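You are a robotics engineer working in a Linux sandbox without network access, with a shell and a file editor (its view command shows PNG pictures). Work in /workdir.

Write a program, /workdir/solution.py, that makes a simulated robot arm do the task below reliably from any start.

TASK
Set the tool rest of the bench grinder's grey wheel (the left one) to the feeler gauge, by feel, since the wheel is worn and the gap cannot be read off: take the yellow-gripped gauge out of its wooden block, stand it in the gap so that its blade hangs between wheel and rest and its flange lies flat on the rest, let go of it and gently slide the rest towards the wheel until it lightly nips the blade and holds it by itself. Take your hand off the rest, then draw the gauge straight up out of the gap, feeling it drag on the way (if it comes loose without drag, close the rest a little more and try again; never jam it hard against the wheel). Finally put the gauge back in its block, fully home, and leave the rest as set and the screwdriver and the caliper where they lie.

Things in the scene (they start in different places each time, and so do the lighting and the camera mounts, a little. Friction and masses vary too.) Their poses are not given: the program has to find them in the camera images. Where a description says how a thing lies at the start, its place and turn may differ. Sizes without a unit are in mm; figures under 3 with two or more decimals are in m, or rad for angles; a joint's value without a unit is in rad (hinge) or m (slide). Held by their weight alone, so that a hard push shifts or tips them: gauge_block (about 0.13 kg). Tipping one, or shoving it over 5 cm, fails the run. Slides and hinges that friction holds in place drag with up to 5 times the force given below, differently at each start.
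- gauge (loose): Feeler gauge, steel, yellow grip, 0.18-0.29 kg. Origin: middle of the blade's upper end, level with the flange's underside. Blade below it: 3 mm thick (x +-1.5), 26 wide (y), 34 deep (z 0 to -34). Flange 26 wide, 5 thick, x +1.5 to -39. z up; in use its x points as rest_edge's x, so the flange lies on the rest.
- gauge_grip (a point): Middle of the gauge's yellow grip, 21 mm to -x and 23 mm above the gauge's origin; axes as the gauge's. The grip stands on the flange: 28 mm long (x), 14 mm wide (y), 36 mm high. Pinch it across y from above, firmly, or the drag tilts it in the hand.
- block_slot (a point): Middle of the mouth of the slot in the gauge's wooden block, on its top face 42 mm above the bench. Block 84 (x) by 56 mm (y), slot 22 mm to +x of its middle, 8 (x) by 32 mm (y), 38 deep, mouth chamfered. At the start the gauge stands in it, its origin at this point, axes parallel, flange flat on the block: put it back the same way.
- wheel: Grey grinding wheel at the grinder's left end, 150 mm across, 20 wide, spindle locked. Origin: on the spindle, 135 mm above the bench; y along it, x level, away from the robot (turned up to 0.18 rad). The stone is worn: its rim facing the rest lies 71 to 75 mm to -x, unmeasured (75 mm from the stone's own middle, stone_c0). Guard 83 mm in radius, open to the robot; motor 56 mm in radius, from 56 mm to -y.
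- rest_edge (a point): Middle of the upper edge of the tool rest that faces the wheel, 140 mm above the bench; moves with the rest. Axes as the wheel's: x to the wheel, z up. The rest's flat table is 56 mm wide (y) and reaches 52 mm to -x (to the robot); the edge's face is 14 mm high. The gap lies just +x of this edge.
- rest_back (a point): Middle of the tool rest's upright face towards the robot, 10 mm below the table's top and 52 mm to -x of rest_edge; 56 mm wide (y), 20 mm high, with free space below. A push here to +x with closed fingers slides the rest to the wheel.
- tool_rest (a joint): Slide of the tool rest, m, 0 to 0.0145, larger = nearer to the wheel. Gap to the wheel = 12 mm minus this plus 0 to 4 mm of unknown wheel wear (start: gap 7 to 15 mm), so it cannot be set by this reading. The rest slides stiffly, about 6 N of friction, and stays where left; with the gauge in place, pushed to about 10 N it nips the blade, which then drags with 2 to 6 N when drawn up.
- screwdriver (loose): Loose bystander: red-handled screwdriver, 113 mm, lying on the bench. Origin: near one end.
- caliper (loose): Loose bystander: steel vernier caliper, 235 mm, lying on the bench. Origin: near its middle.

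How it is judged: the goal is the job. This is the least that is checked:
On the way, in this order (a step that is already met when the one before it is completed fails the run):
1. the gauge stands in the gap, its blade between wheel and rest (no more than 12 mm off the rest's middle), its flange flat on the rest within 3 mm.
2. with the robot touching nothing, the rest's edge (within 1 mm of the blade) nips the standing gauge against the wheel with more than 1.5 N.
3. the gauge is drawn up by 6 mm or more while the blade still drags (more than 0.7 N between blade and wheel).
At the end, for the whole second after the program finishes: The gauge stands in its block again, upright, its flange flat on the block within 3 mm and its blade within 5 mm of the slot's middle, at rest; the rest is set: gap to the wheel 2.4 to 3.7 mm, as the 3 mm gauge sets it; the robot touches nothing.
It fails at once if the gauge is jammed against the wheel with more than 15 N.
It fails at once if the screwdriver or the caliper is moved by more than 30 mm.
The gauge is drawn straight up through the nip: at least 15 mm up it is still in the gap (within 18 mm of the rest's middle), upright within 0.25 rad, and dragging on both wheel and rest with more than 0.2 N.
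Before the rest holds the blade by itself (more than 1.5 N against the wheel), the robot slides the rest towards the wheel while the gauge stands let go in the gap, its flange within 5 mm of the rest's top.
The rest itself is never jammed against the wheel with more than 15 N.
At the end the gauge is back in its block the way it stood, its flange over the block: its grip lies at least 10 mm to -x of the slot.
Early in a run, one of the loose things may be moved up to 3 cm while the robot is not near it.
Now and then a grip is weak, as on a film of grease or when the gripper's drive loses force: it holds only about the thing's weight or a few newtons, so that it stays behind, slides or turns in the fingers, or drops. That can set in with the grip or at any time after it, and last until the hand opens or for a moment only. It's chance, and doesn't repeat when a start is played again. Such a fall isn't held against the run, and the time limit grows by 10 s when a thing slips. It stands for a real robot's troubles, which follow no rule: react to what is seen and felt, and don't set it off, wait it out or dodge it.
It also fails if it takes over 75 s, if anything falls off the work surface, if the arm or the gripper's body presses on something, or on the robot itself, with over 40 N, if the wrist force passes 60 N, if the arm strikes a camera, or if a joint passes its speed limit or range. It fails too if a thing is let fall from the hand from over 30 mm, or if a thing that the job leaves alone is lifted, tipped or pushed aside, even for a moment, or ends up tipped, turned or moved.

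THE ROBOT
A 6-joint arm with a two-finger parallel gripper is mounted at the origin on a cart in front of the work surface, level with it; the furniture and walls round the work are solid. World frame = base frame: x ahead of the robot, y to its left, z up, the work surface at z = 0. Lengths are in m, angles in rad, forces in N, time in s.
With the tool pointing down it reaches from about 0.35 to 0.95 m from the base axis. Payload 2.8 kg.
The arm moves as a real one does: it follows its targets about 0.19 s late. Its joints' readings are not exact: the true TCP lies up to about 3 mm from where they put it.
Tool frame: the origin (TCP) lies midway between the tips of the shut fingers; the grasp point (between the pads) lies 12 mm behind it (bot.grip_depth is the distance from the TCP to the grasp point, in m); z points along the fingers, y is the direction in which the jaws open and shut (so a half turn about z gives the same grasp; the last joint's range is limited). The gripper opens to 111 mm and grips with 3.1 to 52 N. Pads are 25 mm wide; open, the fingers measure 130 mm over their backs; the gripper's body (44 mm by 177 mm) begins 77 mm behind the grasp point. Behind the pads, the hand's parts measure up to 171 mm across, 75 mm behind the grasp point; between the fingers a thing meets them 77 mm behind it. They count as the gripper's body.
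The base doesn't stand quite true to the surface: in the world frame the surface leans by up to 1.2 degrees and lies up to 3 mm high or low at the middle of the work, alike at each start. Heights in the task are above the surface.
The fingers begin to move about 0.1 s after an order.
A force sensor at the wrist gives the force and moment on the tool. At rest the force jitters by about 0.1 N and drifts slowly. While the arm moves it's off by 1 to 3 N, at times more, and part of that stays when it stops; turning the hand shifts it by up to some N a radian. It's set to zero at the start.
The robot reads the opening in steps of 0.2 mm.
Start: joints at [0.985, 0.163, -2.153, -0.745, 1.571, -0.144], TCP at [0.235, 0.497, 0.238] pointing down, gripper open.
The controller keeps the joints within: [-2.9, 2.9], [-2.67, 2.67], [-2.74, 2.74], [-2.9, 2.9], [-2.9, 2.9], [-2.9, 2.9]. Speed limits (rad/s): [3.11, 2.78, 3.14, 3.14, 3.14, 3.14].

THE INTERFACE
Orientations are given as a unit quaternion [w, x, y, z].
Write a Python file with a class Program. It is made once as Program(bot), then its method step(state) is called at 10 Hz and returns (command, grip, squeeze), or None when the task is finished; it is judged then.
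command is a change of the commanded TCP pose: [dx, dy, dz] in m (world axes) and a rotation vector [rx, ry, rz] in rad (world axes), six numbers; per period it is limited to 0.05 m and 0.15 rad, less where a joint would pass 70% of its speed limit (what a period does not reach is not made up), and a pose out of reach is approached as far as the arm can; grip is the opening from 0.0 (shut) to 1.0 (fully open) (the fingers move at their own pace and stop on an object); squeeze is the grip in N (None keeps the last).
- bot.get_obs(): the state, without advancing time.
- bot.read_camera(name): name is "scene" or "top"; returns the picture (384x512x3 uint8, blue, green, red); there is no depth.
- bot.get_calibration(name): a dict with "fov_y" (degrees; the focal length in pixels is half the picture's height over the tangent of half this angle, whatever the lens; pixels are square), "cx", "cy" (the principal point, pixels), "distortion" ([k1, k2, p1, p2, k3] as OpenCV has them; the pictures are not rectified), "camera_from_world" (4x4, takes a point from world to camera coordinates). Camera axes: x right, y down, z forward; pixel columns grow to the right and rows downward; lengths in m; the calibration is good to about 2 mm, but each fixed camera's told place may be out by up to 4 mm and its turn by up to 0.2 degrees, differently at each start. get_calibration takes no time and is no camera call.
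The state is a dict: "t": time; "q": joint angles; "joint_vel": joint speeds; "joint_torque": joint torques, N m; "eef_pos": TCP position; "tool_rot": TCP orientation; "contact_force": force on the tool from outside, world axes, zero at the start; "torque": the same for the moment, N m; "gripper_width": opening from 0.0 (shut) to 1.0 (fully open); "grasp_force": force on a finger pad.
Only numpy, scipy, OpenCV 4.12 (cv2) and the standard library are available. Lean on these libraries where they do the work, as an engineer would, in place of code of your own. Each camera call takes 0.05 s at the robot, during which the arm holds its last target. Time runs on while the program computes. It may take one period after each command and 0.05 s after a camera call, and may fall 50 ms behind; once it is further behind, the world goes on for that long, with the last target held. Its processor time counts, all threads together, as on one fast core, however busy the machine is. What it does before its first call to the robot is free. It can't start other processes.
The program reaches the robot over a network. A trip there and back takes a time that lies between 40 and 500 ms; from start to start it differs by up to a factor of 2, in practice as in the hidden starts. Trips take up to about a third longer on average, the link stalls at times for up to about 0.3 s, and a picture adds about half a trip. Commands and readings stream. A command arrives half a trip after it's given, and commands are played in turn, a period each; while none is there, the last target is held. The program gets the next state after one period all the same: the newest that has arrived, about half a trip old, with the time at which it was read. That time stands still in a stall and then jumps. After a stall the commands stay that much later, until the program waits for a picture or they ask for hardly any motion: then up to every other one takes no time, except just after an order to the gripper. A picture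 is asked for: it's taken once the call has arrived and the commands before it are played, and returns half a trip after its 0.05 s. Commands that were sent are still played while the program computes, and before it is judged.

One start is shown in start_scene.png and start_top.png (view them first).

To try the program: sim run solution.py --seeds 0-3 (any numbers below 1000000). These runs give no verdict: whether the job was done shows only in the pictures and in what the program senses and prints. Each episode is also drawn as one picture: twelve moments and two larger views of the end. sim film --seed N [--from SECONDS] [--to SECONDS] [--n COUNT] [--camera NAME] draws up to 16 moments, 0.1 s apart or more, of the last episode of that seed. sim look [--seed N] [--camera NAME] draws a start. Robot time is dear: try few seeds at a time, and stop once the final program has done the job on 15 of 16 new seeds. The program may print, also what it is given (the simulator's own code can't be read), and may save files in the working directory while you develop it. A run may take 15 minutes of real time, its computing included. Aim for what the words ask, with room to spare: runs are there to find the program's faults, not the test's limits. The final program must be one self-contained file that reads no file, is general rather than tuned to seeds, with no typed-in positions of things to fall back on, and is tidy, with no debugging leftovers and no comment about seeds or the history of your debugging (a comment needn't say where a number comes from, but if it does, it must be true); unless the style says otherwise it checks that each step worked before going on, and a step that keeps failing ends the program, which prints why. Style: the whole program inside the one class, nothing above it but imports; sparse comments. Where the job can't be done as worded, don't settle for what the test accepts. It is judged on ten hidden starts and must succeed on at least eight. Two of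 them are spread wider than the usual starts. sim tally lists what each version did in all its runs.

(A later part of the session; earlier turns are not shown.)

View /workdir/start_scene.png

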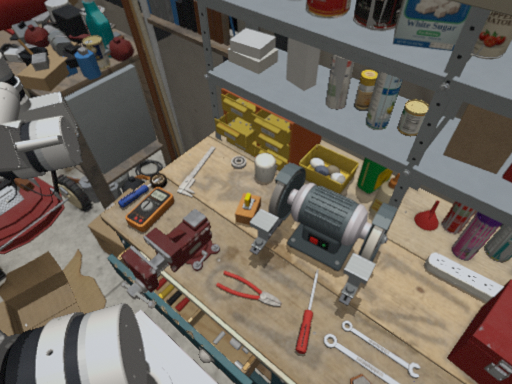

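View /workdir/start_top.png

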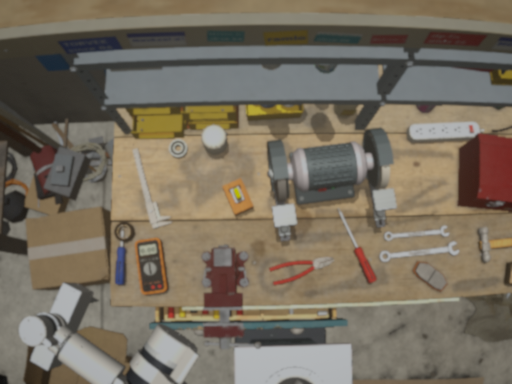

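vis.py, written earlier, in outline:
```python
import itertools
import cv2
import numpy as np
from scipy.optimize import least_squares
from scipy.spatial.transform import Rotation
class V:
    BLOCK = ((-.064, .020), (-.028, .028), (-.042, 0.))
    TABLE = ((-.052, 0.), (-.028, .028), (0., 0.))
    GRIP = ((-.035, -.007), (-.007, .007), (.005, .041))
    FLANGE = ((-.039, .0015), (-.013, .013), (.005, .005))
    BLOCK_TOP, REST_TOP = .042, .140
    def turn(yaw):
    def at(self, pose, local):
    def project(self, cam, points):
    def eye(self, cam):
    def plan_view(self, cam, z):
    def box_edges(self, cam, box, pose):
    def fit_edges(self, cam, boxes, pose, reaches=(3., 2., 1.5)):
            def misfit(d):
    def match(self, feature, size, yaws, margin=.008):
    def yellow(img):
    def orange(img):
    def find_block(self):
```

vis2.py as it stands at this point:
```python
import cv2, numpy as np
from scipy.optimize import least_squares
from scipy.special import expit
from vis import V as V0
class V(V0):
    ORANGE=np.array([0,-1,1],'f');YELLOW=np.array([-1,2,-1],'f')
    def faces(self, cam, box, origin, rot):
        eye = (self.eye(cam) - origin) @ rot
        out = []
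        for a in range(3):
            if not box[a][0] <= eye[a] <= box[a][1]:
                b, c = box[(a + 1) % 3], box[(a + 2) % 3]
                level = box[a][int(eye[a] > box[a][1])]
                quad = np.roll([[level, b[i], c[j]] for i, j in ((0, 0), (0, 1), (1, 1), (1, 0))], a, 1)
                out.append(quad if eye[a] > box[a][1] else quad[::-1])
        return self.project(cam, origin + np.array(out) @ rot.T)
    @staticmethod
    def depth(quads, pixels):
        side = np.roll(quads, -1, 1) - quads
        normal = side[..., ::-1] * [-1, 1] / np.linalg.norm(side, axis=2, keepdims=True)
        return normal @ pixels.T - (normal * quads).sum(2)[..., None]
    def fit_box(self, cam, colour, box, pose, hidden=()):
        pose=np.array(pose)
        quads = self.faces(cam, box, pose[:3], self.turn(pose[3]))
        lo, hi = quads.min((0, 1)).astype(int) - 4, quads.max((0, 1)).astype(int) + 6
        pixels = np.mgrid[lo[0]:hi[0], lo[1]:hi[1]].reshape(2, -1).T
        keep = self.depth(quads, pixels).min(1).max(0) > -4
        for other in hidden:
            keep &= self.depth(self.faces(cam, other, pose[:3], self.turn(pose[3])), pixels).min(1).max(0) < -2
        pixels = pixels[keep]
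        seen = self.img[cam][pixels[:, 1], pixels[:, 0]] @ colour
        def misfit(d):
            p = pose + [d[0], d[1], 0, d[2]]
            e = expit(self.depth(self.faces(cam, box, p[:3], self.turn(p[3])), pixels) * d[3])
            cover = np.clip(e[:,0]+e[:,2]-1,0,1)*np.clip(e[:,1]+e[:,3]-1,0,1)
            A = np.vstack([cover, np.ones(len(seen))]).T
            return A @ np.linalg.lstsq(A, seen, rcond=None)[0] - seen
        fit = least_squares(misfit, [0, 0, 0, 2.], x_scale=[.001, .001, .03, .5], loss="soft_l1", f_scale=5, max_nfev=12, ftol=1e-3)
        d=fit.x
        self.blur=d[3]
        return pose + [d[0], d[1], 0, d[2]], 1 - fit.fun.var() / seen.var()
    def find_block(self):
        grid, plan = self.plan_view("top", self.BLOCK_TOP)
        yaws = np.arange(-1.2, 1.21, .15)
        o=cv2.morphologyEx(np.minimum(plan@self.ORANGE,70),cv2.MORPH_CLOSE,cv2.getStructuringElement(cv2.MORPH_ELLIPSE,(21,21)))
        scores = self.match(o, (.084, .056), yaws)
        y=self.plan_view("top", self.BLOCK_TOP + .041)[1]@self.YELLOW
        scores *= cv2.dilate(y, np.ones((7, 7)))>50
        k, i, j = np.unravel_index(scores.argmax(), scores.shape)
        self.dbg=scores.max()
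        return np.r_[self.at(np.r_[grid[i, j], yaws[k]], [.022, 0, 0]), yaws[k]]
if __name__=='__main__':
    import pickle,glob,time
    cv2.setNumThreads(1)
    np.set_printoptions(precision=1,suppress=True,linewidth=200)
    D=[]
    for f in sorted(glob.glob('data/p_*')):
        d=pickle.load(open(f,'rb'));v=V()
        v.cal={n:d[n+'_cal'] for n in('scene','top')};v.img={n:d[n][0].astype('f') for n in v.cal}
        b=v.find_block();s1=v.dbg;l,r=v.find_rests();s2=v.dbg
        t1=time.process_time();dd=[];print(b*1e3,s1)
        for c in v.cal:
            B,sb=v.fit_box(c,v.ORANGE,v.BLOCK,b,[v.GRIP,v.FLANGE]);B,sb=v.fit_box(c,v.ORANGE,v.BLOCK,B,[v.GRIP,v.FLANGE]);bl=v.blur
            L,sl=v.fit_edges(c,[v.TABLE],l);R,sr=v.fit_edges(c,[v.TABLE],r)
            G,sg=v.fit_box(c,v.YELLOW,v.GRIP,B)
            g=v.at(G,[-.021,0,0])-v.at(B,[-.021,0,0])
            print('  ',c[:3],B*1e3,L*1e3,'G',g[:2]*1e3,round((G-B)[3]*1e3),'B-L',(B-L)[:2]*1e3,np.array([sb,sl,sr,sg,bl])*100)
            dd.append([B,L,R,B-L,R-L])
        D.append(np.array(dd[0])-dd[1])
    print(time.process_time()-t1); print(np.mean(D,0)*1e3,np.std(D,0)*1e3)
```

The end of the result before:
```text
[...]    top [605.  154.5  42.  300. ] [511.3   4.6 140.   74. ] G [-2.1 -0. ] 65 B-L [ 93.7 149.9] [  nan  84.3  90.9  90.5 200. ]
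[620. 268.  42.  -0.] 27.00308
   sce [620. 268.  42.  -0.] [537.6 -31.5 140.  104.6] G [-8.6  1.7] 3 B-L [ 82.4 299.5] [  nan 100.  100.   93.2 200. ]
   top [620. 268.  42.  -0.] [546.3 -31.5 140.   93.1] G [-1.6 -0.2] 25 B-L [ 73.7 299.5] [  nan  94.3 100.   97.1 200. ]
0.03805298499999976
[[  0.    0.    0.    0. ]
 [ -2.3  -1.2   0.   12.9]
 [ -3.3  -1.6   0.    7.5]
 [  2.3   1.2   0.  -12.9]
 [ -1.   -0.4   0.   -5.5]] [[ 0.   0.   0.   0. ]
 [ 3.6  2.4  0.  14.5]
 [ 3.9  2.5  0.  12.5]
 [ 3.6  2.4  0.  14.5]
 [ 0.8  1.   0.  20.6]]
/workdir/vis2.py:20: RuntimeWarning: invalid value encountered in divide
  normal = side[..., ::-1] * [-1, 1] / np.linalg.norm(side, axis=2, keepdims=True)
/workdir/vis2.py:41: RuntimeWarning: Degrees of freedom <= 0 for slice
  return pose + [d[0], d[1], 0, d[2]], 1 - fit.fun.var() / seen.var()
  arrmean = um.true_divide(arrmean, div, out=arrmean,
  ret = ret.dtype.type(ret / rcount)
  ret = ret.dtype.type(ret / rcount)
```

```bash
cd /workdir; sed -i 's/FLANGE = .*/FLANGE = ((-.039, .005), (-.014, .014), (0., .005))/' vis.py; python3 vis2.py
```

```text
[567.  264.5  42.  300. ] 24.90175
   sce [562.7 266.   42.  352.9] [ 563.8  -15.6  140.  -176.4] G [-0.4 -1.6] 86 B-L [ -1.1 281.6] [ 93.6  98.6 100.   93.4 239.8]
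   top [567.4 266.   42.  344.1] [ 569.5  -13.6  140.  -165.6] G [-0.7 -2.4] 28 B-L [ -2.1 279.6] [ 96.5  94.3  98.6  95.  169.3]
[ 607.8  326.4   42.  -450. ] 27.133816
   sce [ 613.4  325.2   42.  -387.1] [515.4  44.2 140.  149.6] G [-2.9 -2.6] -21 B-L [ 98. 281.] [ 92.6 100.  100.   90.9 208.8]
   top [ 608.7  329.    42.  -381.3] [513.5  51.8 140.  155. ] G [-1.5 -0.8] 42 B-L [ 95.2 277.1] [ 96.2  98.6  98.4  97.8 150.4]
[517.  204.5  42.  300. ] 22.805235
   sce [516.  206.4  42.  356.6] [537.5   3.8 140.  100.9] G [-1.3 -0.9] 73 B-L [-21.5 202.6] [ 78.3 100.   94.3  89.6 244.3]
   top [517.5 205.3  42.  346.4] [540.    2.8 140.   87.9] G [-1.4 -1.1] -36 B-L [-22.5 202.5] [ 97.8  92.9  99.2  86.7 153.8]
[581.  266.5  42.  300. ] 24.493727
   sce [573.7 269.4  42.  291.4] [513.2  54.2 140.   83.9] G [-1.2 -2.2] 167 B-L [ 60.6 215.2] [ 87.1 100.  100.   90.1 211. ]
   top [580.6 267.4  42.  272.8] [521.   53.1 140.   58.6] G [-0.6 -1.9] 28 B-L [ 59.6 214.2] [ 89.2  87.9  94.1  92.1 161.9]
[578. 214.  42.  -0.] 24.682158
   sce [577.2 212.6  42.   26. ] [ 572.3   15.5  140.  -145.3] G [-1.1 -0.3] 31 B-L [  4.8 197.1] [ 94.2  98.6 100.   93.5 244.3]
   top [576.9 214.6  42.   32.3] [ 571.9   17.3  140.  -155.3] G [-1.3 -1.9] 23 B-L [  5.  197.3] [ 96.1 100.   99.6  94.  190.1]
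[550. 304.  42.  -0.] 24.866167
   sce [550.  301.9  42.  -48.7] [527.1  37.2 140.  145.6] G [-1.5 -1.4] 67 B-L [ 22.8 264.7] [ 96.4 100.  100.   92.7 247.1]
   top [549.2 302.4  42.  -57.4] [527.3  39.  140.  125.7] G [-1.1 -0.6] 36 B-L [ 21.9 263.4] [ 98.4  98.6 100.   97.4 170.4]
[ 581.   123.5   42.  -300. ] 21.463167
   sce [ 581.6  125.5   42.  -298.8] [546.4 -12.7 140.  -31.5] G [-1.4 -0.7] 23 B-L [ 35.2 138.1] [ 94.9 100.  100.   94.  231.6]
   top [ 580.6  123.6   42.  -302.4] [546.9 -14.7 140.  -65.1] G [-1.5 -0.9] 54 B-L [ 33.7 138.3] [ 97.2  98.6  99.6  93.9 189.4]
[516. 264.  42.  -0.] 25.069723
   sce [510.  262.5  42.   16.9] [ 549.6   60.6  140.  -105.4] G [-0.4 -1.3] 4 B-L [-39.6 201.9] [ 77.9  98.6 100.   94.9 141.2]
   top [516.2 264.2  42.  -22. ] [555.5  64.  140.  -97.7] G [-2.2 -1.2] -26 B-L [-39.3 200.2] [ 97.9  97.   97.9  95.3 162.6]
[578. 216.  42.  -0.] 26.664654
   sce [580.9 216.6  42.  -13.8] [518.4  56.5 140.  110.5] G [-1.3 -0.6] 33 B-L [ 62.4 160.1] [ 93.4 100.  100.   96.1 276.8]
   top [577.1 216.9  42.  -15.8] [516.1  57.1 140.  102.4] G [-1.6 -1.8] 36 B-L [ 61.  159.8] [ 97.   92.9 100.   95.6 224.8]
[529.  222.5  42.  300. ] 25.650648
   sce [531.3 225.8  42.  371. ] [ 573.7  -23.   140.  -113.1] G [-1.5 -2.2] 89 B-L [-42.5 248.9] [ 90.9 100.   98.6  91.6 255.9]
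   top [529.2 224.4  42.  365.8] [ 573.5  -23.3  140.  -146.1] G [-1.5 -1.6] -5 B-L [-44.2 247.7] [ 97.8  97.1 100.   93.6 168. ]
[605.  154.5  42.  300. ] 24.807713
   sce [603.7 153.9  42.  322.2] [510.    3.  140.   98.5] G [-1.5 -1.5] 93 B-L [ 93.7 150.9] [ 91.5  90.   93.4  94.6 232.3]
   top [604.3 154.4  42.  318.3] [511.3   4.6 140.   74. ] G [-1.6  0.5] 48 B-L [ 93.  149.8] [ 92.2  84.3  90.9  90.3 189. ]
[620. 268.  42.  -0.] 27.00308
   sce [613.4 270.7  42.  -48.2] [537.6 -31.5 140.  104.6] G [-2. -2.] 49 B-L [ 75.8 302.2] [ 94.1 100.  100.   92.8 211.1]
   top [619.3 267.8  42.  -48.6] [546.3 -31.5 140.   93.1] G [-0.9 -1.1] 73 B-L [ 73.  299.3] [ 96.9  94.3 100.   97.1 160.8]
0.05854519300000005
[[-1.1  0.   0.   7.3]
 [-2.3 -1.2  0.  12.9]
 [-3.3 -1.6  0.   7.5]
 [ 1.2  1.2  0.  -5.6]
 [-1.  -0.4  0.  -5.5]] [[ 3.8  1.9  0.  11.5]
 [ 3.6  2.4  0.  14.5]
 [ 3.9  2.5  0.  12.5]
 [ 0.9  1.2  0.  20.2]
 [ 0.8  1.   0.  20.6]]
```

```bash
cd /workdir; mkdir -p logs; python3 - <<'E'
a=open('vis.py').read().split("if __name__")[0].replace('class V:','class V0:')
b=open('vis2.py').read().split("if __name__")[0].replace('from vis import V as V0','')
open('vbase.py','w').write(a+b)
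E
cat > exp1.py <<'E'
import pickle,time
class Program(V):
    def __init__(s,bot):
        cv2.setNumThreads(1)
        s.bot=bot;s.cal={n:bot.get_calibration(n) for n in('scene','top')};s.img={};s.log=[];s.pics=[]
        s.st=bot.get_obs();s.p=s.st['eef_pos'].copy();s.R=Rotation.from_quat(s.st['tool_rot'],scalar_first=True)
        s.g=1.;s.sq=40;s.gen=s.run();s.tag=''
    def look(s):
        for n in s.cal:
            im=s.bot.read_camera(n);s.img[n]=im.astype('f');s.pics.append((s.tag,n,s.st,im))
    def step(s,st):
        s.st=st;p,R=s.p.copy(),s.R
        s.log.append(dict(st,cmd=p,tag=s.tag,g=s.g))
        try: next(s.gen)
        except StopIteration:
            pickle.dump(dict(log=s.log,pics=s.pics,cal=s.cal),open('/workdir/logs/e_%d.pkl'%time.time_ns(),'wb'));return None
        return np.r_[s.p-p,(s.R*R.inv()).as_rotvec()],s.g,s.sq
    def wait(s,n):
        for i in range(n): yield
    def move(s,p,yaw=None,v=.2):
        p0,R0=s.p.copy(),s.R
        rv=np.zeros(3) if yaw is None else (Rotation.from_euler('xz',[np.pi,yaw])*R0.inv()).as_rotvec()
        n=int(max(np.linalg.norm(p-p0)/v,np.linalg.norm(rv)/.7,.4)*10)
        for i in range(1,n+1):
            u=(1-np.cos(np.pi*i/n))/2;s.p=p0+(p-p0)*u;s.R=Rotation.from_rotvec(rv*u)*R0;yield
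    def guard(s,d,v,dist,lim):
        f0=s.st['contact_force'].copy()
        for i in range(int(dist/v*10)):
            if np.linalg.norm(s.st['contact_force']-f0)>lim: break
            s.p=s.p+np.array(d)*v/10;yield
    def run(s):
        s.look();b=s.find_block();l,r=s.find_rests()
        B=np.mean([s.fit_box(c,s.ORANGE,s.BLOCK,s.fit_box(c,s.ORANGE,s.BLOCK,b,[s.GRIP,s.FLANGE])[0],[s.GRIP,s.FLANGE])[0] for c in s.cal],0)
        L=np.mean([s.fit_edges(c,[s.TABLE],l)[0] for c in s.cal],0);R=np.mean([s.fit_edges(c,[s.TABLE],r)[0] for c in s.cal],0)
        L[3]=(L[3]+R[3])/2;print(B,L);ex=s.turn(L[3])[:,0]
        s.g=.4;s.tag='go'
        yield from s.move(s.at(B,[-.021,0,.16]),B[3]);yield from s.wait(4);s.look()
        yield from s.move(s.at(B,[-.021,0,.06]));yield from s.wait(4);s.look()
        yield from s.move(s.at(B,[-.021,0,.015]),v=.08);yield from s.wait(6);s.look()
        s.tag='close';s.g=0;yield from s.wait(12);s.look()
        s.tag='lift';yield from s.move(s.at(B,[-.021,0,.07]),v=.06);yield from s.wait(8);s.look()
        yield from s.move(s.at(B,[-.021,0,.17]))
        s.tag='carry';yield from s.move(s.at(L,[-.021+.004,0,.072]),L[3])
        yield from s.move(s.at(L,[-.021+.004,0,.058]));yield from s.wait(8);s.look()
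        s.tag='ins';yield from s.guard([0,0,-1],.015,.035,5);yield from s.wait(5)
        s.tag='seat';yield from s.guard([0,0,-1],.004,.02,4);yield from s.wait(8);s.look()
        s.tag='open';s.g=.4;yield from s.wait(8)
        yield from s.move(s.at(L,[-.021,0,.06]),v=.1);yield from s.move(s.at(L,[-.08,0,.06]),v=.1);s.g=0;yield from s.wait(4);s.look()
        yield from s.move(s.at(L,[-.075,0,-.016]),v=.1);yield from s.wait(8);s.look()
        s.tag='push';f0=s.st['contact_force'].copy();F=[]
        for i in range(170):
            f=-(s.st['contact_force']-f0)@ex;F.append(f)
            if f>42 or (len(F)>20 and F[-20]>4 and f>np.median(F[-20:])+7): break
            s.p=s.p+ex*.0002;yield
        s.tag='hold';yield from s.wait(10)
        s.tag='back';yield from s.move(s.p-ex*.012,v=.02)
        yield from s.move(s.at(L,[-.08,0,.06]),v=.1);s.g=.4;yield from s.wait(4);s.look()
        G,q=s.fit_box('scene',s.YELLOW,s.GRIP,L+np.r_[ex*.008,0]);print(G,q)
        yield from s.move(s.at(L,[-.012,0,.06]),v=.1);yield from s.move(s.at(L,[-.012,0,.015]),v=.08);yield from s.wait(6)
        s.tag='close2';s.g=0;yield from s.wait(12)
        s.tag='draw';yield from s.guard([0,0,1],.012,.045,30);yield from s.wait(8);s.look()
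E
cat vbase.py exp1.py > run1.py; time sim run run1.py --seeds 0-0
cat > plot.py <<'E'
import pickle,glob,sys,numpy as np
np.set_printoptions(precision=2,suppress=True,linewidth=200,floatmode='fixed')
d=pickle.load(open(sorted(glob.glob('logs/e_*'))[int(sys.argv[1])],'rb'))
for l in d['log']:
    if len(sys.argv)<3 or l['tag'] in sys.argv[2:]:
        print('%.2f'%l['t'],l['tag'],l['cmd']*1e3,(l['eef_pos']-l['cmd'])*1e3,l['contact_force'],l['torque'],'%.1f %.1f'%(l['gripper_width']*111,l['grasp_force']))
E
python3 -c "import matplotlib"; python3 plot.py -1 go close lift carry ins seat open
```

```text
seed 0: ran (47.8 s, 0.29 s of it while the program computed)
  peaks (forces smoothed over 0.04 s; joint_speed as a share of its limit): {'wrist_N': 35.96, 'joint_speed': 0.24}
  printed:
    [0.56503    0.26600786 0.042      0.34849234] [ 0.56665144 -0.01463477  0.14       -0.17612409]
    [ 0.57551239 -0.01674018  0.14       -0.11431277] 0.7761112676802266
seed 0 drawn, picture: /workdir/pics/film_13_0.png
1 run
0.72 go [237.06 495.20 237.62] [-2.11  1.60  0.20] [0.02 0.08 0.08] [0.01 0.00 0.01] 111.0 0.0
0.87 go [243.35 490.37 236.90] [-8.44  6.41  0.92] [ 0.01 -0.01 -0.19] [-0.00 -0.00 -0.00] 110.5 0.0
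0.95 go [253.65 482.48 235.71] [-18.74  14.31   2.10] [-0.06 -0.22  0.12] [ 0.02 -0.00 -0.00] 103.5 0.0
1.06 go [267.66 471.73 234.09] [-29.86  23.68   3.72] [-0.80  0.99 -0.14] [0.03 0.03 0.02] 90.6 0.0
1.17 go [285.02 458.42 232.08] [-38.50  32.27   5.37] [ 0.08  0.51 -0.52] [ 0.05  0.03 -0.00] 77.4 0.0
1.27 go [305.25 442.91 229.74] [-47.55  38.49   5.76] [-1.06  0.70 -0.27] [0.03 0.03 0.01] 65.0 0.0
1.35 go [327.79 425.63 227.14] [-58.13  46.34   7.24] [-1.18  1.62 -2.17] [ 0.01  0.05 -0.00] 54.8 0.0
1.47 go [352.03 407.04 224.34] [-61.96  49.65   8.26] [-0.08  0.22 -0.52] [0.02 0.01 0.00] 45.5 0.0
1.57 go [377.30 387.66 221.41] [-66.82  53.70   9.70] [-1.43  0.44 -0.09] [ 0.03  0.03 -0.01] 44.4 0.0
1.67 go [402.93 368.00 218.45] [-69.66  56.47  12.59] [ 0.91 -0.98  0.38] [0.00 0.03 0.01] 44.4 0.0
1.77 go [428.21 348.62 215.53] [-70.63  57.59  14.74] [-0.69  3.09 -1.01] [-0.00  0.00  0.01] 44.4 0.0
1.87 go [452.45 330.03 212.73] [-71.45  55.77  12.84] [ 1.25 -0.26  0.39] [ 0.01 -0.02 -0.01] 44.4 0.0
1.97 go [474.99 312.75 210.12] [-70.96  52.26   9.79] [ 1.64 -1.65 -0.78] [-0.01  0.01  0.00] 44.4 0.0
2.07 go [495.21 297.24 207.79] [-66.34  48.80   9.25] [ 0.62 -1.11 -0.73] [-0.02 -0.00  0.00] 44.4 0.0
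2.17 go [512.57 283.93 205.78] [-60.01  43.99   8.62] [-0.79 -0.06 -0.94] [-0.00 -0.01  0.01] 44.4 0.0
2.27 go [526.59 273.18 204.16] [-52.19  37.74   7.57] [0.08 0.92 1.14] [-0.02 -0.01  0.00] 44.4 0.0
2.37 go [536.88 265.28 202.97] [-42.94  30.45   6.39] [-0.63  0.02 -0.77] [-0.02 -0.00 -0.01] 44.4 0.0
2.47 go [543.18 260.46 202.24] [-32.29  22.36   5.34] [ 0.27  0.28 -0.04] [-0.03 -0.03  0.01] 44.4 0.0
2.55 go [545.29 258.84 202.00] [-22.19  15.54   4.55] [ 0.16 -0.30 -0.05] [-0.02 -0.02 -0.00] 44.4 0.0
2.67 go [545.29 258.84 202.00] [-9.35  7.21  2.91] [ 0.46 -0.19 -0.42] [-0.02 -0.04  0.01] 44.4 0.0
2.76 go [545.29 258.84 202.00] [-3.55  3.32  1.79] [ 1.20  0.77 -1.06] [-0.03 -0.03 -0.00] 44.4 0.0
2.88 go [545.29 258.84 202.00] [-0.33  1.47  1.64] [ 0.35 -0.55 -0.31] [-0.02 -0.01  0.01] 44.4 0.0
2.97 go [545.29 258.84 202.00] [-0.02  1.05  1.49] [0.26 0.10 0.27] [0.01 0.00 0.00] 44.4 0.0
3.47 go [545.29 258.84 192.45] [ 0.20  0.47 10.24] [ 0.03  0.07 -0.19] [-0.01  0.01  0.00] 44.4 0.0
3.57 go [545.29 258.84 167.45] [ 0.14  0.45 34.68] [ 0.13 -0.71  0.42] [-0.01  0.03 -0.00] 44.4 0.0
3.67 go [545.29 258.84 136.55] [ 2.32  1.11 62.48] [-0.00 -0.29  1.00] [-0.00 -0.01  0.00] 44.4 0.0
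3.77 go [545.29 258.84 111.55] [ 4.75  1.91 74.38] [ 0.54 -0.81  1.60] [-0.02  0.00 -0.00] 44.4 0.0
3.87 go [545.29 258.84 102.00] [ 4.76  1.92 59.33] [ 1.50  0.36 -0.22] [ 0.00 -0.00  0.01] 44.4 0.0
3.97 go [545.29 258.84 102.00] [ 3.63  1.52 31.26] [-0.14 -0.21 -1.34] [ 0.00 -0.01 -0.01] 44.4 0.0
4.05 go [545.29 258.84 102.00] [ 1.94  1.00 12.61] [ 0.51 -0.31 -0.80] [ 0.00 -0.01 -0.01] 44.4 0.0
4.17 go [545.29 258.84 102.00] [0.94 0.64 1.35] [ 0.02 -0.83 -0.84] [-0.02 -0.01 -0.00] 44.4 0.0
4.28 go [545.29 258.84 102.00] [1.44 0.81 1.60] [ 0.63 -0.20  0.44] [ 0.01 -0.01 -0.01] 44.4 0.0
4.72 go [545.29 258.84  97.70] [0.58 0.58 5.74] [ 0.19 -0.10 -0.15] [ 0.00 -0.02  0.00] 44.4 0.0
4.83 go [545.29 258.84  86.45] [ 0.54  0.56 16.97] [ 0.17 -0.25 -0.34] [ 0.00 -0.01 -0.00] 44.4 0.0
4.92 go [545.29 258.84  72.55] [ 1.17  0.75 30.72] [ 0.30 -0.09  0.48] [-0.01  0.01  0.00] 44.4 0.0
5.03 go [545.29 258.84  61.30] [ 1.73  0.90 36.24] [ 0.66 -0.49  0.14] [ 0.00 -0.01 -0.02] 44.4 0.0
5.13 go [545.29 258.84  57.00] [ 1.15  0.72 28.35] [-1.53 -0.69 -1.62] [-0.02 -0.01 -0.00] 44.4 0.0
5.23 go [545.29 258.84  57.00] [-0.13  0.35 14.00] [ 0.77 -1.34 -0.44] [-0.01 -0.02 -0.00] 44.4 0.0
5.33 go [545.29 258.84  57.00] [-1.15 -0.03  3.49] [ 0.21 -0.21 -1.23] [-0.01  0.01 -0.01] 44.4 0.0
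5.42 go [545.29 258.84  57.00] [-1.16 -0.03  0.00] [-0.01  0.21 -1.04] [-0.01  0.01 -0.01] 44.4 0.0
5.53 go [545.29 258.84  57.00] [-0.30  0.24  0.33] [ 0.10 -0.56  0.21] [-0.02 -0.01  0.00] 44.4 0.0
5.62 go [545.29 258.84  57.00] [0.01 0.37 0.63] [-0.03 -0.03  0.15] [-0.00  0.01  0.02] 44.4 0.0
5.73 go [545.29 258.84  57.00] [0.11 0.38 0.75] [ 0.36 -0.33  0.28] [-0.01 -0.01  0.00] 44.4 0.0
6.21 close [545.29 258.84  57.00] [0.14 0.40 0.74] [ 0.13 -0.21 -0.25] [-0.01 -0.01 -0.00] 44.4 0.0
6.32 close [545.29 258.84  57.00] [0.15 0.39 0.78] [ 0.28 -0.30 -0.27] [-0.02 -0.01  0.02] 44.4 0.0
6.42 close [545.29 258.84  57.00] [0.12 0.40 0.74] [ 0.11 -0.25 -0.40] [-0.01  0.00 -0.02] 35.8 0.0
6.52 close [545.29 258.84  57.00] [0.15 0.42 0.78] [ 0.21 -0.24 -0.18] [-0.01  0.00 -0.00] 25.0 0.0
6.62 close [545.29 258.84  57.00] [ 0.34 -0.30  0.70] [ 0.23 -1.21 -2.40] [-0.26 -0.10 -0.01] 13.9 40.0
6.72 close [545.29 258.84  57.00] [ 0.48 -0.42  0.79] [ 0.39 -0.01 -2.07] [ 0.04 -0.03 -0.02] 13.9 40.0
6.83 close [545.29 258.84  57.00] [ 0.44 -0.42  0.72] [-0.10  0.20 -2.49] [-0.00  0.01 -0.00] 13.9 40.0
6.92 close [545.29 258.84  57.00] [ 0.42 -0.43  0.75] [ 0.12  0.37 -2.66] [-0.00  0.00 -0.01] 13.9 40.0
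7.03 close [545.29 258.84  57.00] [ 0.45 -0.42  0.73] [ 0.29  0.18 -2.69] [-0.00 -0.00  0.02] 13.9 40.0
7.13 close [545.29 258.84  57.00] [ 0.40 -0.40  0.70] [ 0.01  0.12 -2.69] [ 0.02 -0.01 -0.01] 13.9 40.0
7.22 close [545.29 258.84  57.00] [ 0.44 -0.42  0.73] [ 0.10  0.18 -2.53] [ 0.01 -0.01 -0.02] 13.9 40.0
7.31 close [545.29 258.84  57.00] [ 0.42 -0.40  0.72] [ 0.32  0.18 -2.68] [ 0.01 -0.00  0.01] 13.9 40.0
7.82 lift [545.29 258.84  58.66] [ 0.43 -0.41 -0.91] [ 0.19  0.37 -2.57] [-0.00 -0.00 -0.00] 13.9 40.0
7.92 lift [545.29 258.84  63.43] [ 0.44 -0.46 -5.69] [ 0.09  0.44 -2.59] [0.01 0.00 0.00] 13.9 40.0
8.02 lift [545.29 258.84  70.75] [  0.47  -0.42 -13.01] [ 0.22  0.03 -2.42] [ 0.01  0.00 -0.02] 13.9 40.0
8.11 lift [545.29 258.84  79.72] [  0.28  -0.46 -21.76] [ 0.68  0.18 -2.29] [ 0.03 -0.06 -0.01] 13.9 40.0
8.20 lift [545.29 258.84  89.28] [ -0.81  -0.84 -28.61] [-0.62  0.25 -3.18] [-0.02  0.01  0.01] 13.9 40.0
8.31 lift [545.29 258.84  98.25] [ -0.29  -0.67 -27.64] [ 0.03 -0.62 -2.88] [ 0.01  0.00 -0.01] 13.9 40.0
8.43 lift [545.29 258.84 105.57] [  0.00  -0.37 -22.30] [ 0.08 -0.44 -1.81] [ 0.02 -0.02  0.00] 13.9 40.0
8.52 lift [545.29 258.84 110.34] [ -0.56  -0.47 -18.52] [-0.39  0.84 -2.48] [-0.01 -0.01 -0.01] 13.9 40.0
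8.62 lift [545.29 258.84 112.00] [ -1.53  -0.80 -12.59] [-0.18 -1.66 -3.49] [-0.03  0.05  0.01] 13.9 40.0
8.72 lift [545.29 258.84 112.00] [-0.86 -0.47 -5.85] [ 0.48 -0.39 -1.28] [ 0.01  0.01 -0.02] 13.9 40.0
8.80 lift [545.29 258.84 112.00] [-0.17 -0.19 -2.03] [ 0.74  0.06 -2.56] [ 0.01 -0.03  0.00] 13.9 40.0
8.92 lift [545.29 258.84 112.00] [ 0.01 -0.12 -0.23] [ 0.04 -0.05 -2.35] [ 0.01 -0.01 -0.00] 13.9 40.0
9.02 lift [545.29 258.84 112.00] [-0.13 -0.17 -0.34] [ 0.16 -0.08 -2.47] [-0.00 -0.01  0.01] 13.9 40.0
9.11 lift [545.29 258.84 112.00] [-0.10 -0.13 -0.36] [-0.10 -0.28 -2.60] [-0.03 -0.00 -0.00] 13.9 40.0
9.21 lift [545.29 258.84 112.00] [-0.00 -0.12 -0.29] [-0.13 -0.41 -2.73] [-0.01 -0.02 -0.02] 13.9 40.0
9.32 lift [545.29 258.84 112.00] [ 0.05 -0.11 -0.27] [ 0.09 -0.06 -2.55] [-0.02  0.00 -0.02] 13.9 40.0
9.41 lift [545.29 258.84 112.00] [ 0.13 -0.05  0.04] [-0.13 -0.13 -2.22] [-0.01 -0.01  0.00] 13.9 40.0
9.93 lift [545.29 258.84 121.55] [ 0.36  0.05 -8.72] [ 0.43 -0.30 -2.83] [-0.01 -0.01  0.00] 13.9 40.0
10.03 lift [545.29 258.84 146.55] [  0.15  -0.08 -33.72] [ 0.14  0.42 -3.81] [-0.02  0.01  0.00] 13.9 40.0
10.13 lift [545.29 258.84 177.45] [ -0.67  -0.33 -61.25] [ 0.94  0.44 -5.38] [ 0.00 -0.01 -0.01] 13.9 40.0
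10.22 lift [545.29 258.84 202.45] [ -1.13  -0.48 -74.07] [-2.01  1.24 -3.63] [-0.03 -0.01  0.00] 13.9 40.0
10.33 lift [545.29 258.84 212.00] [  0.01  -0.10 -56.48] [ 1.27 -0.80 -4.41] [-0.00 -0.02 -0.01] 13.9 40.0
10.43 carry [545.36 254.91 212.00] [  1.62   4.35 -27.38] [ 1.15  0.64 -1.29] [-0.01 -0.02  0.01] 13.9 40.0
10.53 carry [545.56 243.35 212.00] [ 2.12 16.18 -6.26] [ 1.11 -0.60 -0.18] [-0.02 -0.02  0.02] 13.9 40.0
10.62 carry [545.87 224.82 212.00] [ 0.66 34.09  1.12] [ 0.47  0.15 -1.32] [ 0.08  0.04 -0.01] 13.9 40.0
10.73 carry [546.29 200.42 212.00] [ 1.40 52.29  2.60] [ 1.28  0.18 -1.53] [ 0.11 -0.06  0.01] 13.9 40.0
10.83 carry [546.78 171.55 212.00] [ 0.74 66.19  0.55] [-0.32 -0.21 -3.50] [ 0.08 -0.01 -0.00] 13.9 40.0
10.93 carry [547.32 139.89 212.00] [-1.30 78.47 -1.39] [ 0.97 -1.65 -3.50] [ 0.00  0.02 -0.01] 13.9 40.0
11.03 carry [547.88 107.29 212.00] [-1.77 84.92 -1.39] [ 1.02 -1.10 -1.78] [ 0.05 -0.02 -0.01] 13.9 40.0
11.12 carry [548.42  75.63 212.00] [-1.46 90.86 -0.92] [-1.09 -0.64 -2.07] [ 0.04 -0.02  0.01] 13.9 40.0
11.22 carry [548.92  46.76 212.00] [-1.28 91.51 -0.71] [-1.72  1.72 -5.11] [ 0.02 -0.00 -0.01] 13.9 40.0
11.32 carry [549.33  22.36 212.00] [-0.92 81.71 -0.46] [-2.26 -1.41 -2.26] [-0.03 -0.01 -0.01] 13.9 40.0
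11.41 carry [549.65   3.84 212.00] [-0.78 74.63 -0.34] [ 1.44 -2.98 -5.10] [-0.05 -0.02  0.01] 13.9 40.0
11.53 carry [549.85  -7.73 212.00] [-0.54 51.51 -0.34] [-0.07 -1.95 -3.63] [-0.05 -0.03 -0.01] 13.9 40.0
11.62 carry [549.91 -11.66 212.00] [-0.46 36.19 -0.37] [-0.67 -2.09 -2.13] [-0.07 -0.01  0.00] 13.9 40.0
11.74 carry [549.91 -11.66 209.95] [-0.30 14.95  1.58] [ 1.13 -3.55 -2.37] [-0.09 -0.02 -0.01] 13.9 40.0
11.83 carry [549.91 -11.66 205.00] [-0.03  6.21  6.83] [-0.30 -1.53 -2.77] [-0.10 -0.01  0.00] 13.9 40.0
11.93 carry [549.91 -11.66 200.05] [ 0.25  2.32 12.12] [ 1.42 -1.01 -2.51] [-0.04 -0.01 -0.02] 13.9 40.0
12.03 carry [549.91 -11.66 198.00] [ 0.88  1.26 14.38] [ 0.29 -0.92 -2.46] [-0.01 -0.04 -0.01] 13.9 40.0
12.13 carry [549.91 -11.66 198.00] [ 0.99  1.03 10.41] [ 0.58 -0.48 -2.74] [-0.00 -0.02 -0.02] 13.9 40.0
12.23 carry [549.91 -11.66 198.00] [0.17 0.96 4.16] [ 0.26 -0.04 -2.37] [ 0.00  0.00 -0.01] 13.9 40.0
12.33 carry [549.91 -11.66 198.00] [-0.16  0.76  0.79] [ 0.40  0.24 -2.29] [ 0.02 -0.01 -0.01] 13.9 40.0
12.43 carry [549.91 -11.66 198.00] [0.09 0.61 0.53] [-0.06  0.09 -2.08] [-0.01  0.00  0.00] 13.9 40.0
12.53 carry [549.91 -11.66 198.00] [0.29 0.49 0.73] [ 0.38  0.16 -2.19] [-0.02  0.01 -0.01] 13.9 40.0
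12.62 carry [549.91 -11.66 198.00] [0.23 0.45 0.69] [ 0.39 -0.14 -2.31] [ 0.00 -0.02 -0.01] 13.9 40.0
12.73 carry [549.91 -11.66 198.00] [0.27 0.39 0.74] [ 0.13 -0.08 -2.39] [-0.01  0.00  0.00] 13.9 40.0
12.83 carry [549.91 -11.66 198.00] [0.23 0.38 0.68] [ 0.40 -0.12 -2.22] [-0.01 -0.01  0.00] 13.9 40.0
13.30 ins [549.91 -11.66 196.50] [0.27 0.38 2.24] [ 0.35 -0.27 -2.67] [ 0.00 -0.03  0.01] 13.9 40.0
13.40 ins [549.91 -11.66 195.00] [0.25 0.37 3.69] [ 0.36 -0.10 -2.38] [ 0.01 -0.01  0.01] 13.9 40.0
13.49 ins [549.91 -11.66 193.50] [0.40 0.34 5.17] [-0.08  0.08 -2.24] [ 0.01 -0.01 -0.00] 13.9 40.0
13.58 ins [549.91 -11.66 192.00] [0.34 0.35 5.52] [ 0.33 -0.17 -2.28] [ 0.00 -0.01  0.00] 13.9 40.0
13.71 ins [549.91 -11.66 190.50] [0.17 0.39 4.75] [ 0.09 -0.50 -2.51] [-0.01 -0.01 -0.01] 13.9 40.0
13.81 ins [549.91 -11.66 189.00] [0.18 0.38 4.65] [-0.10 -0.53 -2.28] [ 0.01 -0.01  0.01] 13.9 40.0
13.90 ins [549.91 -11.66 187.50] [0.16 0.36 4.81] [-0.11 -0.40 -2.10] [ 0.01 -0.01 -0.00] 13.9 40.0
14.01 ins [549.91 -11.66 186.00] [0.19 0.39 4.78] [-0.08 -0.16 -1.90] [-0.01 -0.00 -0.00] 13.9 40.0
14.10 ins [549.91 -11.66 184.50] [0.22 0.36 4.97] [-0.09  0.11 -1.65] [ 0.01 -0.01 -0.00] 13.9 40.0
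14.19 ins [549.91 -11.66 183.00] [0.23 0.39 5.10] [ 0.16 -0.37 -2.33] [-0.01 -0.03  0.00] 13.9 40.0
14.30 ins [549.91 -11.66 181.50] [0.23 0.38 4.98] [ 0.31  0.03 -2.27] [-0.03 -0.01  0.00] 13.9 40.0
14.39 ins [549.91 -11.66 180.00] [0.22 0.38 5.09] [ 0.35 -0.52 -2.37] [-0.01 -0.01  0.01] 13.9 40.0
14.50 ins [549.91 -11.66 178.50] [0.24 0.39 4.99] [ 0.46  0.01 -2.10] [-0.02 -0.01 -0.00] 13.9 40.0
14.61 ins [549.91 -11.66 177.00] [0.21 0.37 4.81] [ 0.32 -0.70 -2.26] [-0.01 -0.01 -0.01] 13.9 40.0
14.71 ins [549.91 -11.66 175.50] [0.23 0.38 4.84] [ 0.32 -0.33 -2.53] [-0.02 -0.01 -0.01] 13.9 40.0
14.79 ins [549.91 -11.66 174.00] [0.23 0.37 5.12] [ 0.33 -0.41 -2.30] [-0.01 -0.02 -0.02] 13.9 40.0
14.91 ins [549.91 -11.66 172.50] [0.20 0.41 4.84] [-0.05 -0.68 -2.79] [-0.01 -0.01 -0.01] 13.9 40.0
14.98 ins [549.91 -11.66 171.00] [0.20 0.40 5.20] [-0.03 -0.17 -2.74] [ 0.00 -0.00  0.01] 13.9 40.0
15.11 ins [549.91 -11.66 169.50] [0.22 0.35 4.84] [ 0.15  0.06 -2.14] [-0.04 -0.00 -0.01] 13.9 40.0
15.21 ins [549.91 -11.66 168.00] [0.20 0.39 4.83] [-0.01 -0.58 -2.25] [-0.00 -0.00 -0.01] 13.9 40.0
15.30 ins [549.91 -11.66 166.50] [0.21 0.40 4.96] [ 0.17 -0.50 -2.56] [-0.01 -0.01 -0.01] 13.9 40.0
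15.41 ins [549.91 -11.66 165.00] [0.25 0.37 4.86] [ 0.35 -0.82 -1.92] [-0.03 -0.01  0.02] 13.9 40.0
15.51 ins [549.91 -11.66 163.50] [0.19 0.39 4.83] [ 0.13 -0.59 -2.47] [-0.02 -0.00 -0.00] 13.9 40.0
15.61 ins [549.91 -11.66 163.50] [0.23 0.37 3.36] [ 0.65 -0.63 -2.48] [-0.01 -0.01 -0.01] 13.9 40.0
15.70 ins [549.91 -11.66 163.50] [0.21 0.41 1.98] [ 0.60 -0.23 -2.33] [ 0.01 -0.01 -0.01] 13.9 40.0
15.81 ins [549.91 -11.66 163.50] [0.09 0.41 0.72] [ 0.39 -0.37 -2.54] [ 0.00 -0.01 -0.00] 13.9 40.0
15.89 ins [549.91 -11.66 163.50] [0.13 0.40 0.52] [ 0.46 -0.24 -2.59] [-0.01 -0.02 -0.01] 13.9 40.0
16.01 ins [549.91 -11.66 163.50] [0.22 0.38 0.60] [ 0.28  0.01 -2.40] [-0.00 -0.00  0.00] 13.9 40.0
16.10 seat [549.91 -11.66 163.10] [0.25 0.37 1.03] [ 0.61 -0.01 -2.30] [-0.01 -0.02 -0.01] 13.9 40.0
16.20 seat [549.91 -11.66 162.70] [0.26 0.36 1.43] [ 0.31 -0.17 -2.64] [-0.02 -0.02 -0.01] 13.9 40.0
16.31 seat [549.91 -11.66 162.30] [0.28 0.32 1.90] [ 0.22 -0.46 -2.44] [-0.00 -0.01 -0.02] 13.9 40.0
16.40 seat [549.91 -11.66 161.90] [0.38 0.36 2.24] [-0.16 -0.39 -2.32] [-0.03 -0.01  0.00] 13.9 40.0
16.51 seat [549.91 -11.66 161.50] [0.23 0.40 1.80] [ 0.46  0.14 -2.45] [-0.01 -0.02 -0.01] 13.9 40.0
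16.60 seat [549.91 -11.66 161.10] [0.14 0.41 1.57] [ 0.34 -0.31 -2.40] [ 0.01  0.01 -0.01] 13.9 40.0
16.71 seat [549.91 -11.66 160.70] [0.21 0.37 1.64] [ 0.43  0.14 -2.44] [-0.00 -0.01 -0.02] 13.9 40.0
16.81 seat [549.91 -11.66 160.30] [0.20 0.38 1.76] [ 0.20  0.15 -2.58] [-0.01 -0.03 -0.00] 13.9 40.0
16.91 seat [549.91 -11.66 159.90] [0.24 0.38 1.81] [ 0.70 -0.28 -2.50] [-0.02 -0.02 -0.01] 13.9 40.0
17.01 seat [549.91 -11.66 159.50] [0.22 0.38 1.80] [ 0.53 -0.55 -2.47] [-0.01 -0.01 -0.01] 13.9 40.0
17.10 seat [549.91 -11.66 159.10] [0.19 0.36 1.79] [ 0.65 -0.05 -2.17] [-0.01 -0.01  0.01] 13.9 40.0
17.21 seat [549.91 -11.66 158.70] [0.21 0.38 1.78] [ 0.54 -0.30 -2.69] [-0.01 -0.00 -0.00] 13.9 40.0
17.31 seat [549.91 -11.66 158.30] [0.21 0.37 1.80] [ 0.05 -0.36 -2.62] [ 0.00 -0.01 -0.02] 13.9 40.0
17.41 seat [549.91 -11.66 157.90] [0.22 0.37 1.78] [ 0.53 -0.43 -2.77] [-0.02 -0.02  0.02] 13.9 40.0
17.51 seat [549.91 -11.66 157.50] [0.20 0.36 1.79] [ 0.31 -0.78 -2.78] [-0.02 -0.01  0.00] 13.9 40.0
17.60 seat [549.91 -11.66 157.10] [0.20 0.38 1.79] [ 0.20 -0.64 -3.10] [-0.03 -0.02 -0.00] 13.9 40.0
17.70 seat [549.91 -11.66 156.70] [0.23 0.36 1.84] [-0.06 -0.52 -2.76] [-0.01 -0.01 -0.01] 13.9 40.0
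17.80 seat [549.91 -11.66 156.30] [0.20 0.39 1.80] [ 0.15 -0.16 -2.46] [-0.01  0.01  0.00] 13.9 40.0
17.90 seat [549.91 -11.66 155.90] [0.21 0.40 1.83] [ 0.15 -0.02 -2.66] [ 0.00  0.01 -0.01] 13.9 40.0
18.01 seat [549.91 -11.66 155.50] [0.21 0.40 1.78] [ 0.10 -0.28 -2.46] [-0.02 -0.02  0.00] 13.9 40.0
18.11 seat [549.91 -11.66 155.10] [0.22 0.37 1.77] [ 0.28 -0.21 -2.51] [-0.00 -0.00  0.00] 13.9 40.0
18.21 seat [549.91 -11.66 154.70] [0.20 0.36 1.77] [-0.09 -0.36 -2.75] [-0.00  0.01  0.01] 13.9 40.0
18.31 seat [549.91 -11.66 154.30] [0.22 0.38 1.79] [ 0.33 -0.61 -2.22] [-0.01 -0.00 -0.00] 13.9 40.0
18.38 seat [549.91 -11.66 153.90] [0.21 0.36 1.93] [ 0.34 -0.25 -2.18] [-0.02 -0.02 -0.01] 13.9 40.0
18.49 seat [549.91 -11.66 153.50] [0.21 0.37 1.85] [ 0.41 -0.48 -2.32] [-0.01 -0.03 -0.01] 13.9 40.0
18.62 seat [549.91 -11.66 153.10] [0.21 0.41 1.75] [ 0.18 -0.30 -2.20] [-0.00 -0.01  0.01] 13.9 40.0
18.71 seat [549.91 -11.66 152.70] [0.19 0.40 1.75] [ 0.39 -0.17 -2.25] [-0.01 -0.01  0.00] 13.9 40.0
18.80 seat [549.91 -11.66 152.30] [0.24 0.38 1.85] [ 0.24 -0.10 -2.64] [-0.01  0.00 -0.00] 13.9 40.0
18.91 seat [549.91 -11.66 151.90] [0.23 0.35 1.80] [ 0.62 -0.49 -2.47] [-0.03 -0.01 -0.00] 13.9 40.0
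19.00 seat [549.91 -11.66 151.50] [0.20 0.35 1.82] [ 0.25 -0.98 -2.50] [-0.04 -0.02 -0.02] 13.9 40.0
19.11 seat [549.91 -11.66 151.10] [0.23 0.38 1.82] [ 0.44 -0.74 -2.31] [-0.02 -0.01 -0.00] 13.9 40.0
19.21 seat [549.91 -11.66 150.70] [0.41 0.35 2.03] [-4.03 -0.01  4.55] [0.16 0.98 0.03] 13.9 40.0
19.30 seat [549.91 -11.66 150.70] [0.60 0.33 2.03] [-6.70  0.40  8.75] [0.30 1.53 0.06] 13.9 40.0
19.41 seat [549.91 -11.66 150.70] [0.83 0.30 2.00] [-9.06  0.85 13.01] [0.44 2.08 0.07] 13.9 40.0
19.51 seat [549.91 -11.66 150.70] [1.00 0.27 1.98] [-9.11  0.66 14.52] [0.42 2.17 0.05] 13.9 40.0
19.61 seat [549.91 -11.66 150.70] [1.09 0.29 1.96] [-9.71  1.20 14.57] [0.47 2.29 0.06] 13.9 40.0
19.70 seat [549.91 -11.66 150.70] [1.07 0.26 1.96] [-10.45   1.16  15.28] [0.51 2.46 0.07] 13.9 40.0
19.79 seat [549.91 -11.66 150.70] [1.08 0.25 1.99] [-10.71   1.31  15.66] [0.49 2.47 0.06] 13.9 40.0
19.90 seat [549.91 -11.66 150.70] [1.09 0.25 1.96] [-10.82   1.24  15.49] [0.49 2.49 0.07] 13.9 40.0
20.01 seat [549.91 -11.66 150.70] [1.07 0.26 1.96] [-10.80   1.21  15.40] [0.51 2.49 0.07] 13.9 40.0
20.52 open [549.91 -11.66 150.70] [1.11 0.21 2.00] [-10.50   1.20  15.66] [0.50 2.49 0.08] 13.9 40.0
20.63 open [549.91 -11.66 150.70] [1.07 0.24 1.95] [-1.00 -0.83  4.25] [-0.06  0.30  0.03] 13.9 6.4
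20.72 open [549.91 -11.66 150.70] [0.97 0.14 1.57] [ 0.47 -0.47 -0.01] [-0.01 -0.01 -0.01] 20.6 0.0
20.82 open [549.91 -11.66 150.70] [0.83 0.16 1.09] [ 0.37 -0.24  0.16] [ 0.01  0.00 -0.00] 32.3 0.0
20.93 open [549.91 -11.66 150.70] [0.81 0.19 0.97] [ 0.39 -0.32 -0.07] [-0.01 -0.00 -0.01] 42.9 0.0
21.03 open [549.91 -11.66 150.70] [0.80 0.17 0.99] [ 0.36 -0.22  0.14] [-0.01 -0.01  0.00] 44.2 0.0
21.13 open [549.91 -11.66 150.70] [0.50 0.23 0.73] [ 0.40  0.11 -0.02] [-0.00 -0.01  0.01] 44.4 0.0
21.23 open [549.91 -11.66 150.70] [0.10 0.30 0.45] [ 0.51 -0.16  0.26] [-0.01 -0.01 -0.02] 44.4 0.0
21.33 open [549.34 -11.55 157.92] [ 0.64  0.19 -6.82] [ 0.61 -0.25  0.24] [-0.01 -0.02 -0.01] 44.4 0.0
21.43 open [547.95 -11.31 175.35] [  2.08  -0.06 -24.17] [ 0.23 -0.33  0.15] [-0.02  0.01 -0.01] 44.4 0.0
21.52 open [546.55 -11.06 192.78] [  1.74  -0.03 -42.52] [-0.24  0.23 -0.41] [-0.00 -0.05  0.00] 44.4 0.0
21.62 open [545.98 -10.96 200.00] [ -2.67   0.70 -45.56] [ 0.58 -0.01 -1.45] [-0.02  0.01 -0.01] 44.4 0.0
21.73 open [540.43  -9.97 200.00] [  2.36  -0.17 -28.46] [0.66 0.28 0.18] [-0.01 -0.01 -0.02] 44.4 0.0
21.83 open [525.91  -7.38 200.00] [ 17.43  -2.87 -12.98] [2.16 0.28 1.12] [-0.02 -0.02 -0.00] 44.4 0.0
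21.93 open [507.96  -4.19 200.00] [34.10 -5.85 -4.95] [ 0.46 -0.09  1.50] [-0.01  0.00  0.01] 44.4 0.0
22.03 open [493.44  -1.60 200.00] [43.77 -7.64 -0.92] [ 0.75 -0.08  1.34] [-0.03 -0.09 -0.00] 44.4 0.0
22.13 open [487.89  -0.62 200.00] [33.29 -5.95 -2.72] [ 0.51 -0.80 -0.14] [-0.01 -0.01  0.01] 44.4 0.0
22.15 open [487.89  -0.62 200.00] [30.38 -5.46 -2.93] [ 0.46 -0.12 -1.36] [-0.01 -0.01 -0.01] 44.4 0.0
22.15 open [487.89  -0.62 200.00] [30.38 -5.46 -2.93] [ 0.46 -0.12 -1.36] [-0.01 -0.01 -0.01] 44.4 0.0
22.43 open [487.89  -0.62 200.00] [ 2.99 -0.89  0.58] [0.31 0.13 0.23] [-0.01  0.01  0.00] 44.4 0.0
22.53 open [487.89  -0.62 200.00] [ 1.05 -0.56  0.15] [ 0.42 -0.11 -0.03] [-0.01 -0.00 -0.00] 42.9 0.0
23.19 open [488.13  -0.66 196.24] [-0.07 -0.41  4.33] [ 0.42 -0.60  0.16] [-0.01 -0.01  0.00] 0.4 0.0
23.28 open [488.82  -0.78 185.69] [-0.61 -0.31 15.03] [ 0.13 -0.73 -0.13] [-0.02  0.00 -0.00] 0.4 0.0
23.38 open [489.80  -0.96 170.46] [-0.64 -0.28 31.03] [ 0.17 -0.48  0.42] [-0.01  0.02  0.00] 0.4 0.0
23.49 open [490.90  -1.15 153.54] [-0.63 -0.27 43.12] [0.16 1.02 0.59] [-0.01 -0.00 -0.00] 0.4 0.0
23.58 open [491.88  -1.33 138.31] [-1.13 -0.17 48.41] [1.65 0.19 0.60] [-0.02 -0.02  0.01] 0.4 0.0
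23.68 open [492.57  -1.45 127.76] [-0.81 -0.21 44.81] [-3.01 -0.25  0.45] [-0.01  0.01 -0.01] 0.4 0.0
23.79 open [492.81  -1.49 124.00] [-0.42 -0.26 31.02] [1.52 0.75 0.77] [-0.00 -0.00 -0.01] 0.4 0.0
23.88 open [492.81  -1.49 124.00] [-0.35 -0.31 17.30] [ 0.66 -0.45 -0.51] [-0.01 -0.01 -0.01] 0.4 0.0
24.00 open [492.81  -1.49 124.00] [-0.63 -0.24  5.47] [-0.22 -0.69 -0.51] [-0.02 -0.00 -0.01] 0.4 0.0
24.06 open [492.81  -1.49 124.00] [-0.57 -0.29  2.70] [ 0.05 -0.07 -1.32] [-0.02  0.00 -0.01] 0.4 0.0
24.06 open [492.81  -1.49 124.00] [-0.57 -0.29  2.70] [ 0.05 -0.07 -1.32] [-0.02  0.00 -0.01] 0.4 0.0
24.06 open [492.81  -1.49 124.00] [-0.57 -0.29  2.70] [ 0.05 -0.07 -1.32] [-0.02  0.00 -0.01] 0.4 0.0
24.39 open [492.81  -1.49 124.00] [ 0.88 -0.48  2.39] [ 0.18 -0.39  0.10] [-0.03 -0.01  0.01] 0.4 0.0
24.50 open [492.81  -1.49 124.00] [0.49 0.13 1.42] [ 0.03 -0.79 -0.11] [-0.00  0.01 -0.01] 0.4 0.0
24.59 open [492.81  -1.49 124.00] [0.30 0.40 0.91] [ 0.40 -0.03  0.64] [ 0.00  0.01 -0.00] 0.4 0.0

real	0m30.574s
user	0m0.023s
sys	0m0.004s
Traceback (most recent call last):
  File "<string>", line 1, in <module>
    import matplotlib
ModuleNotFoundError: No module named 'matplotlib'
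```

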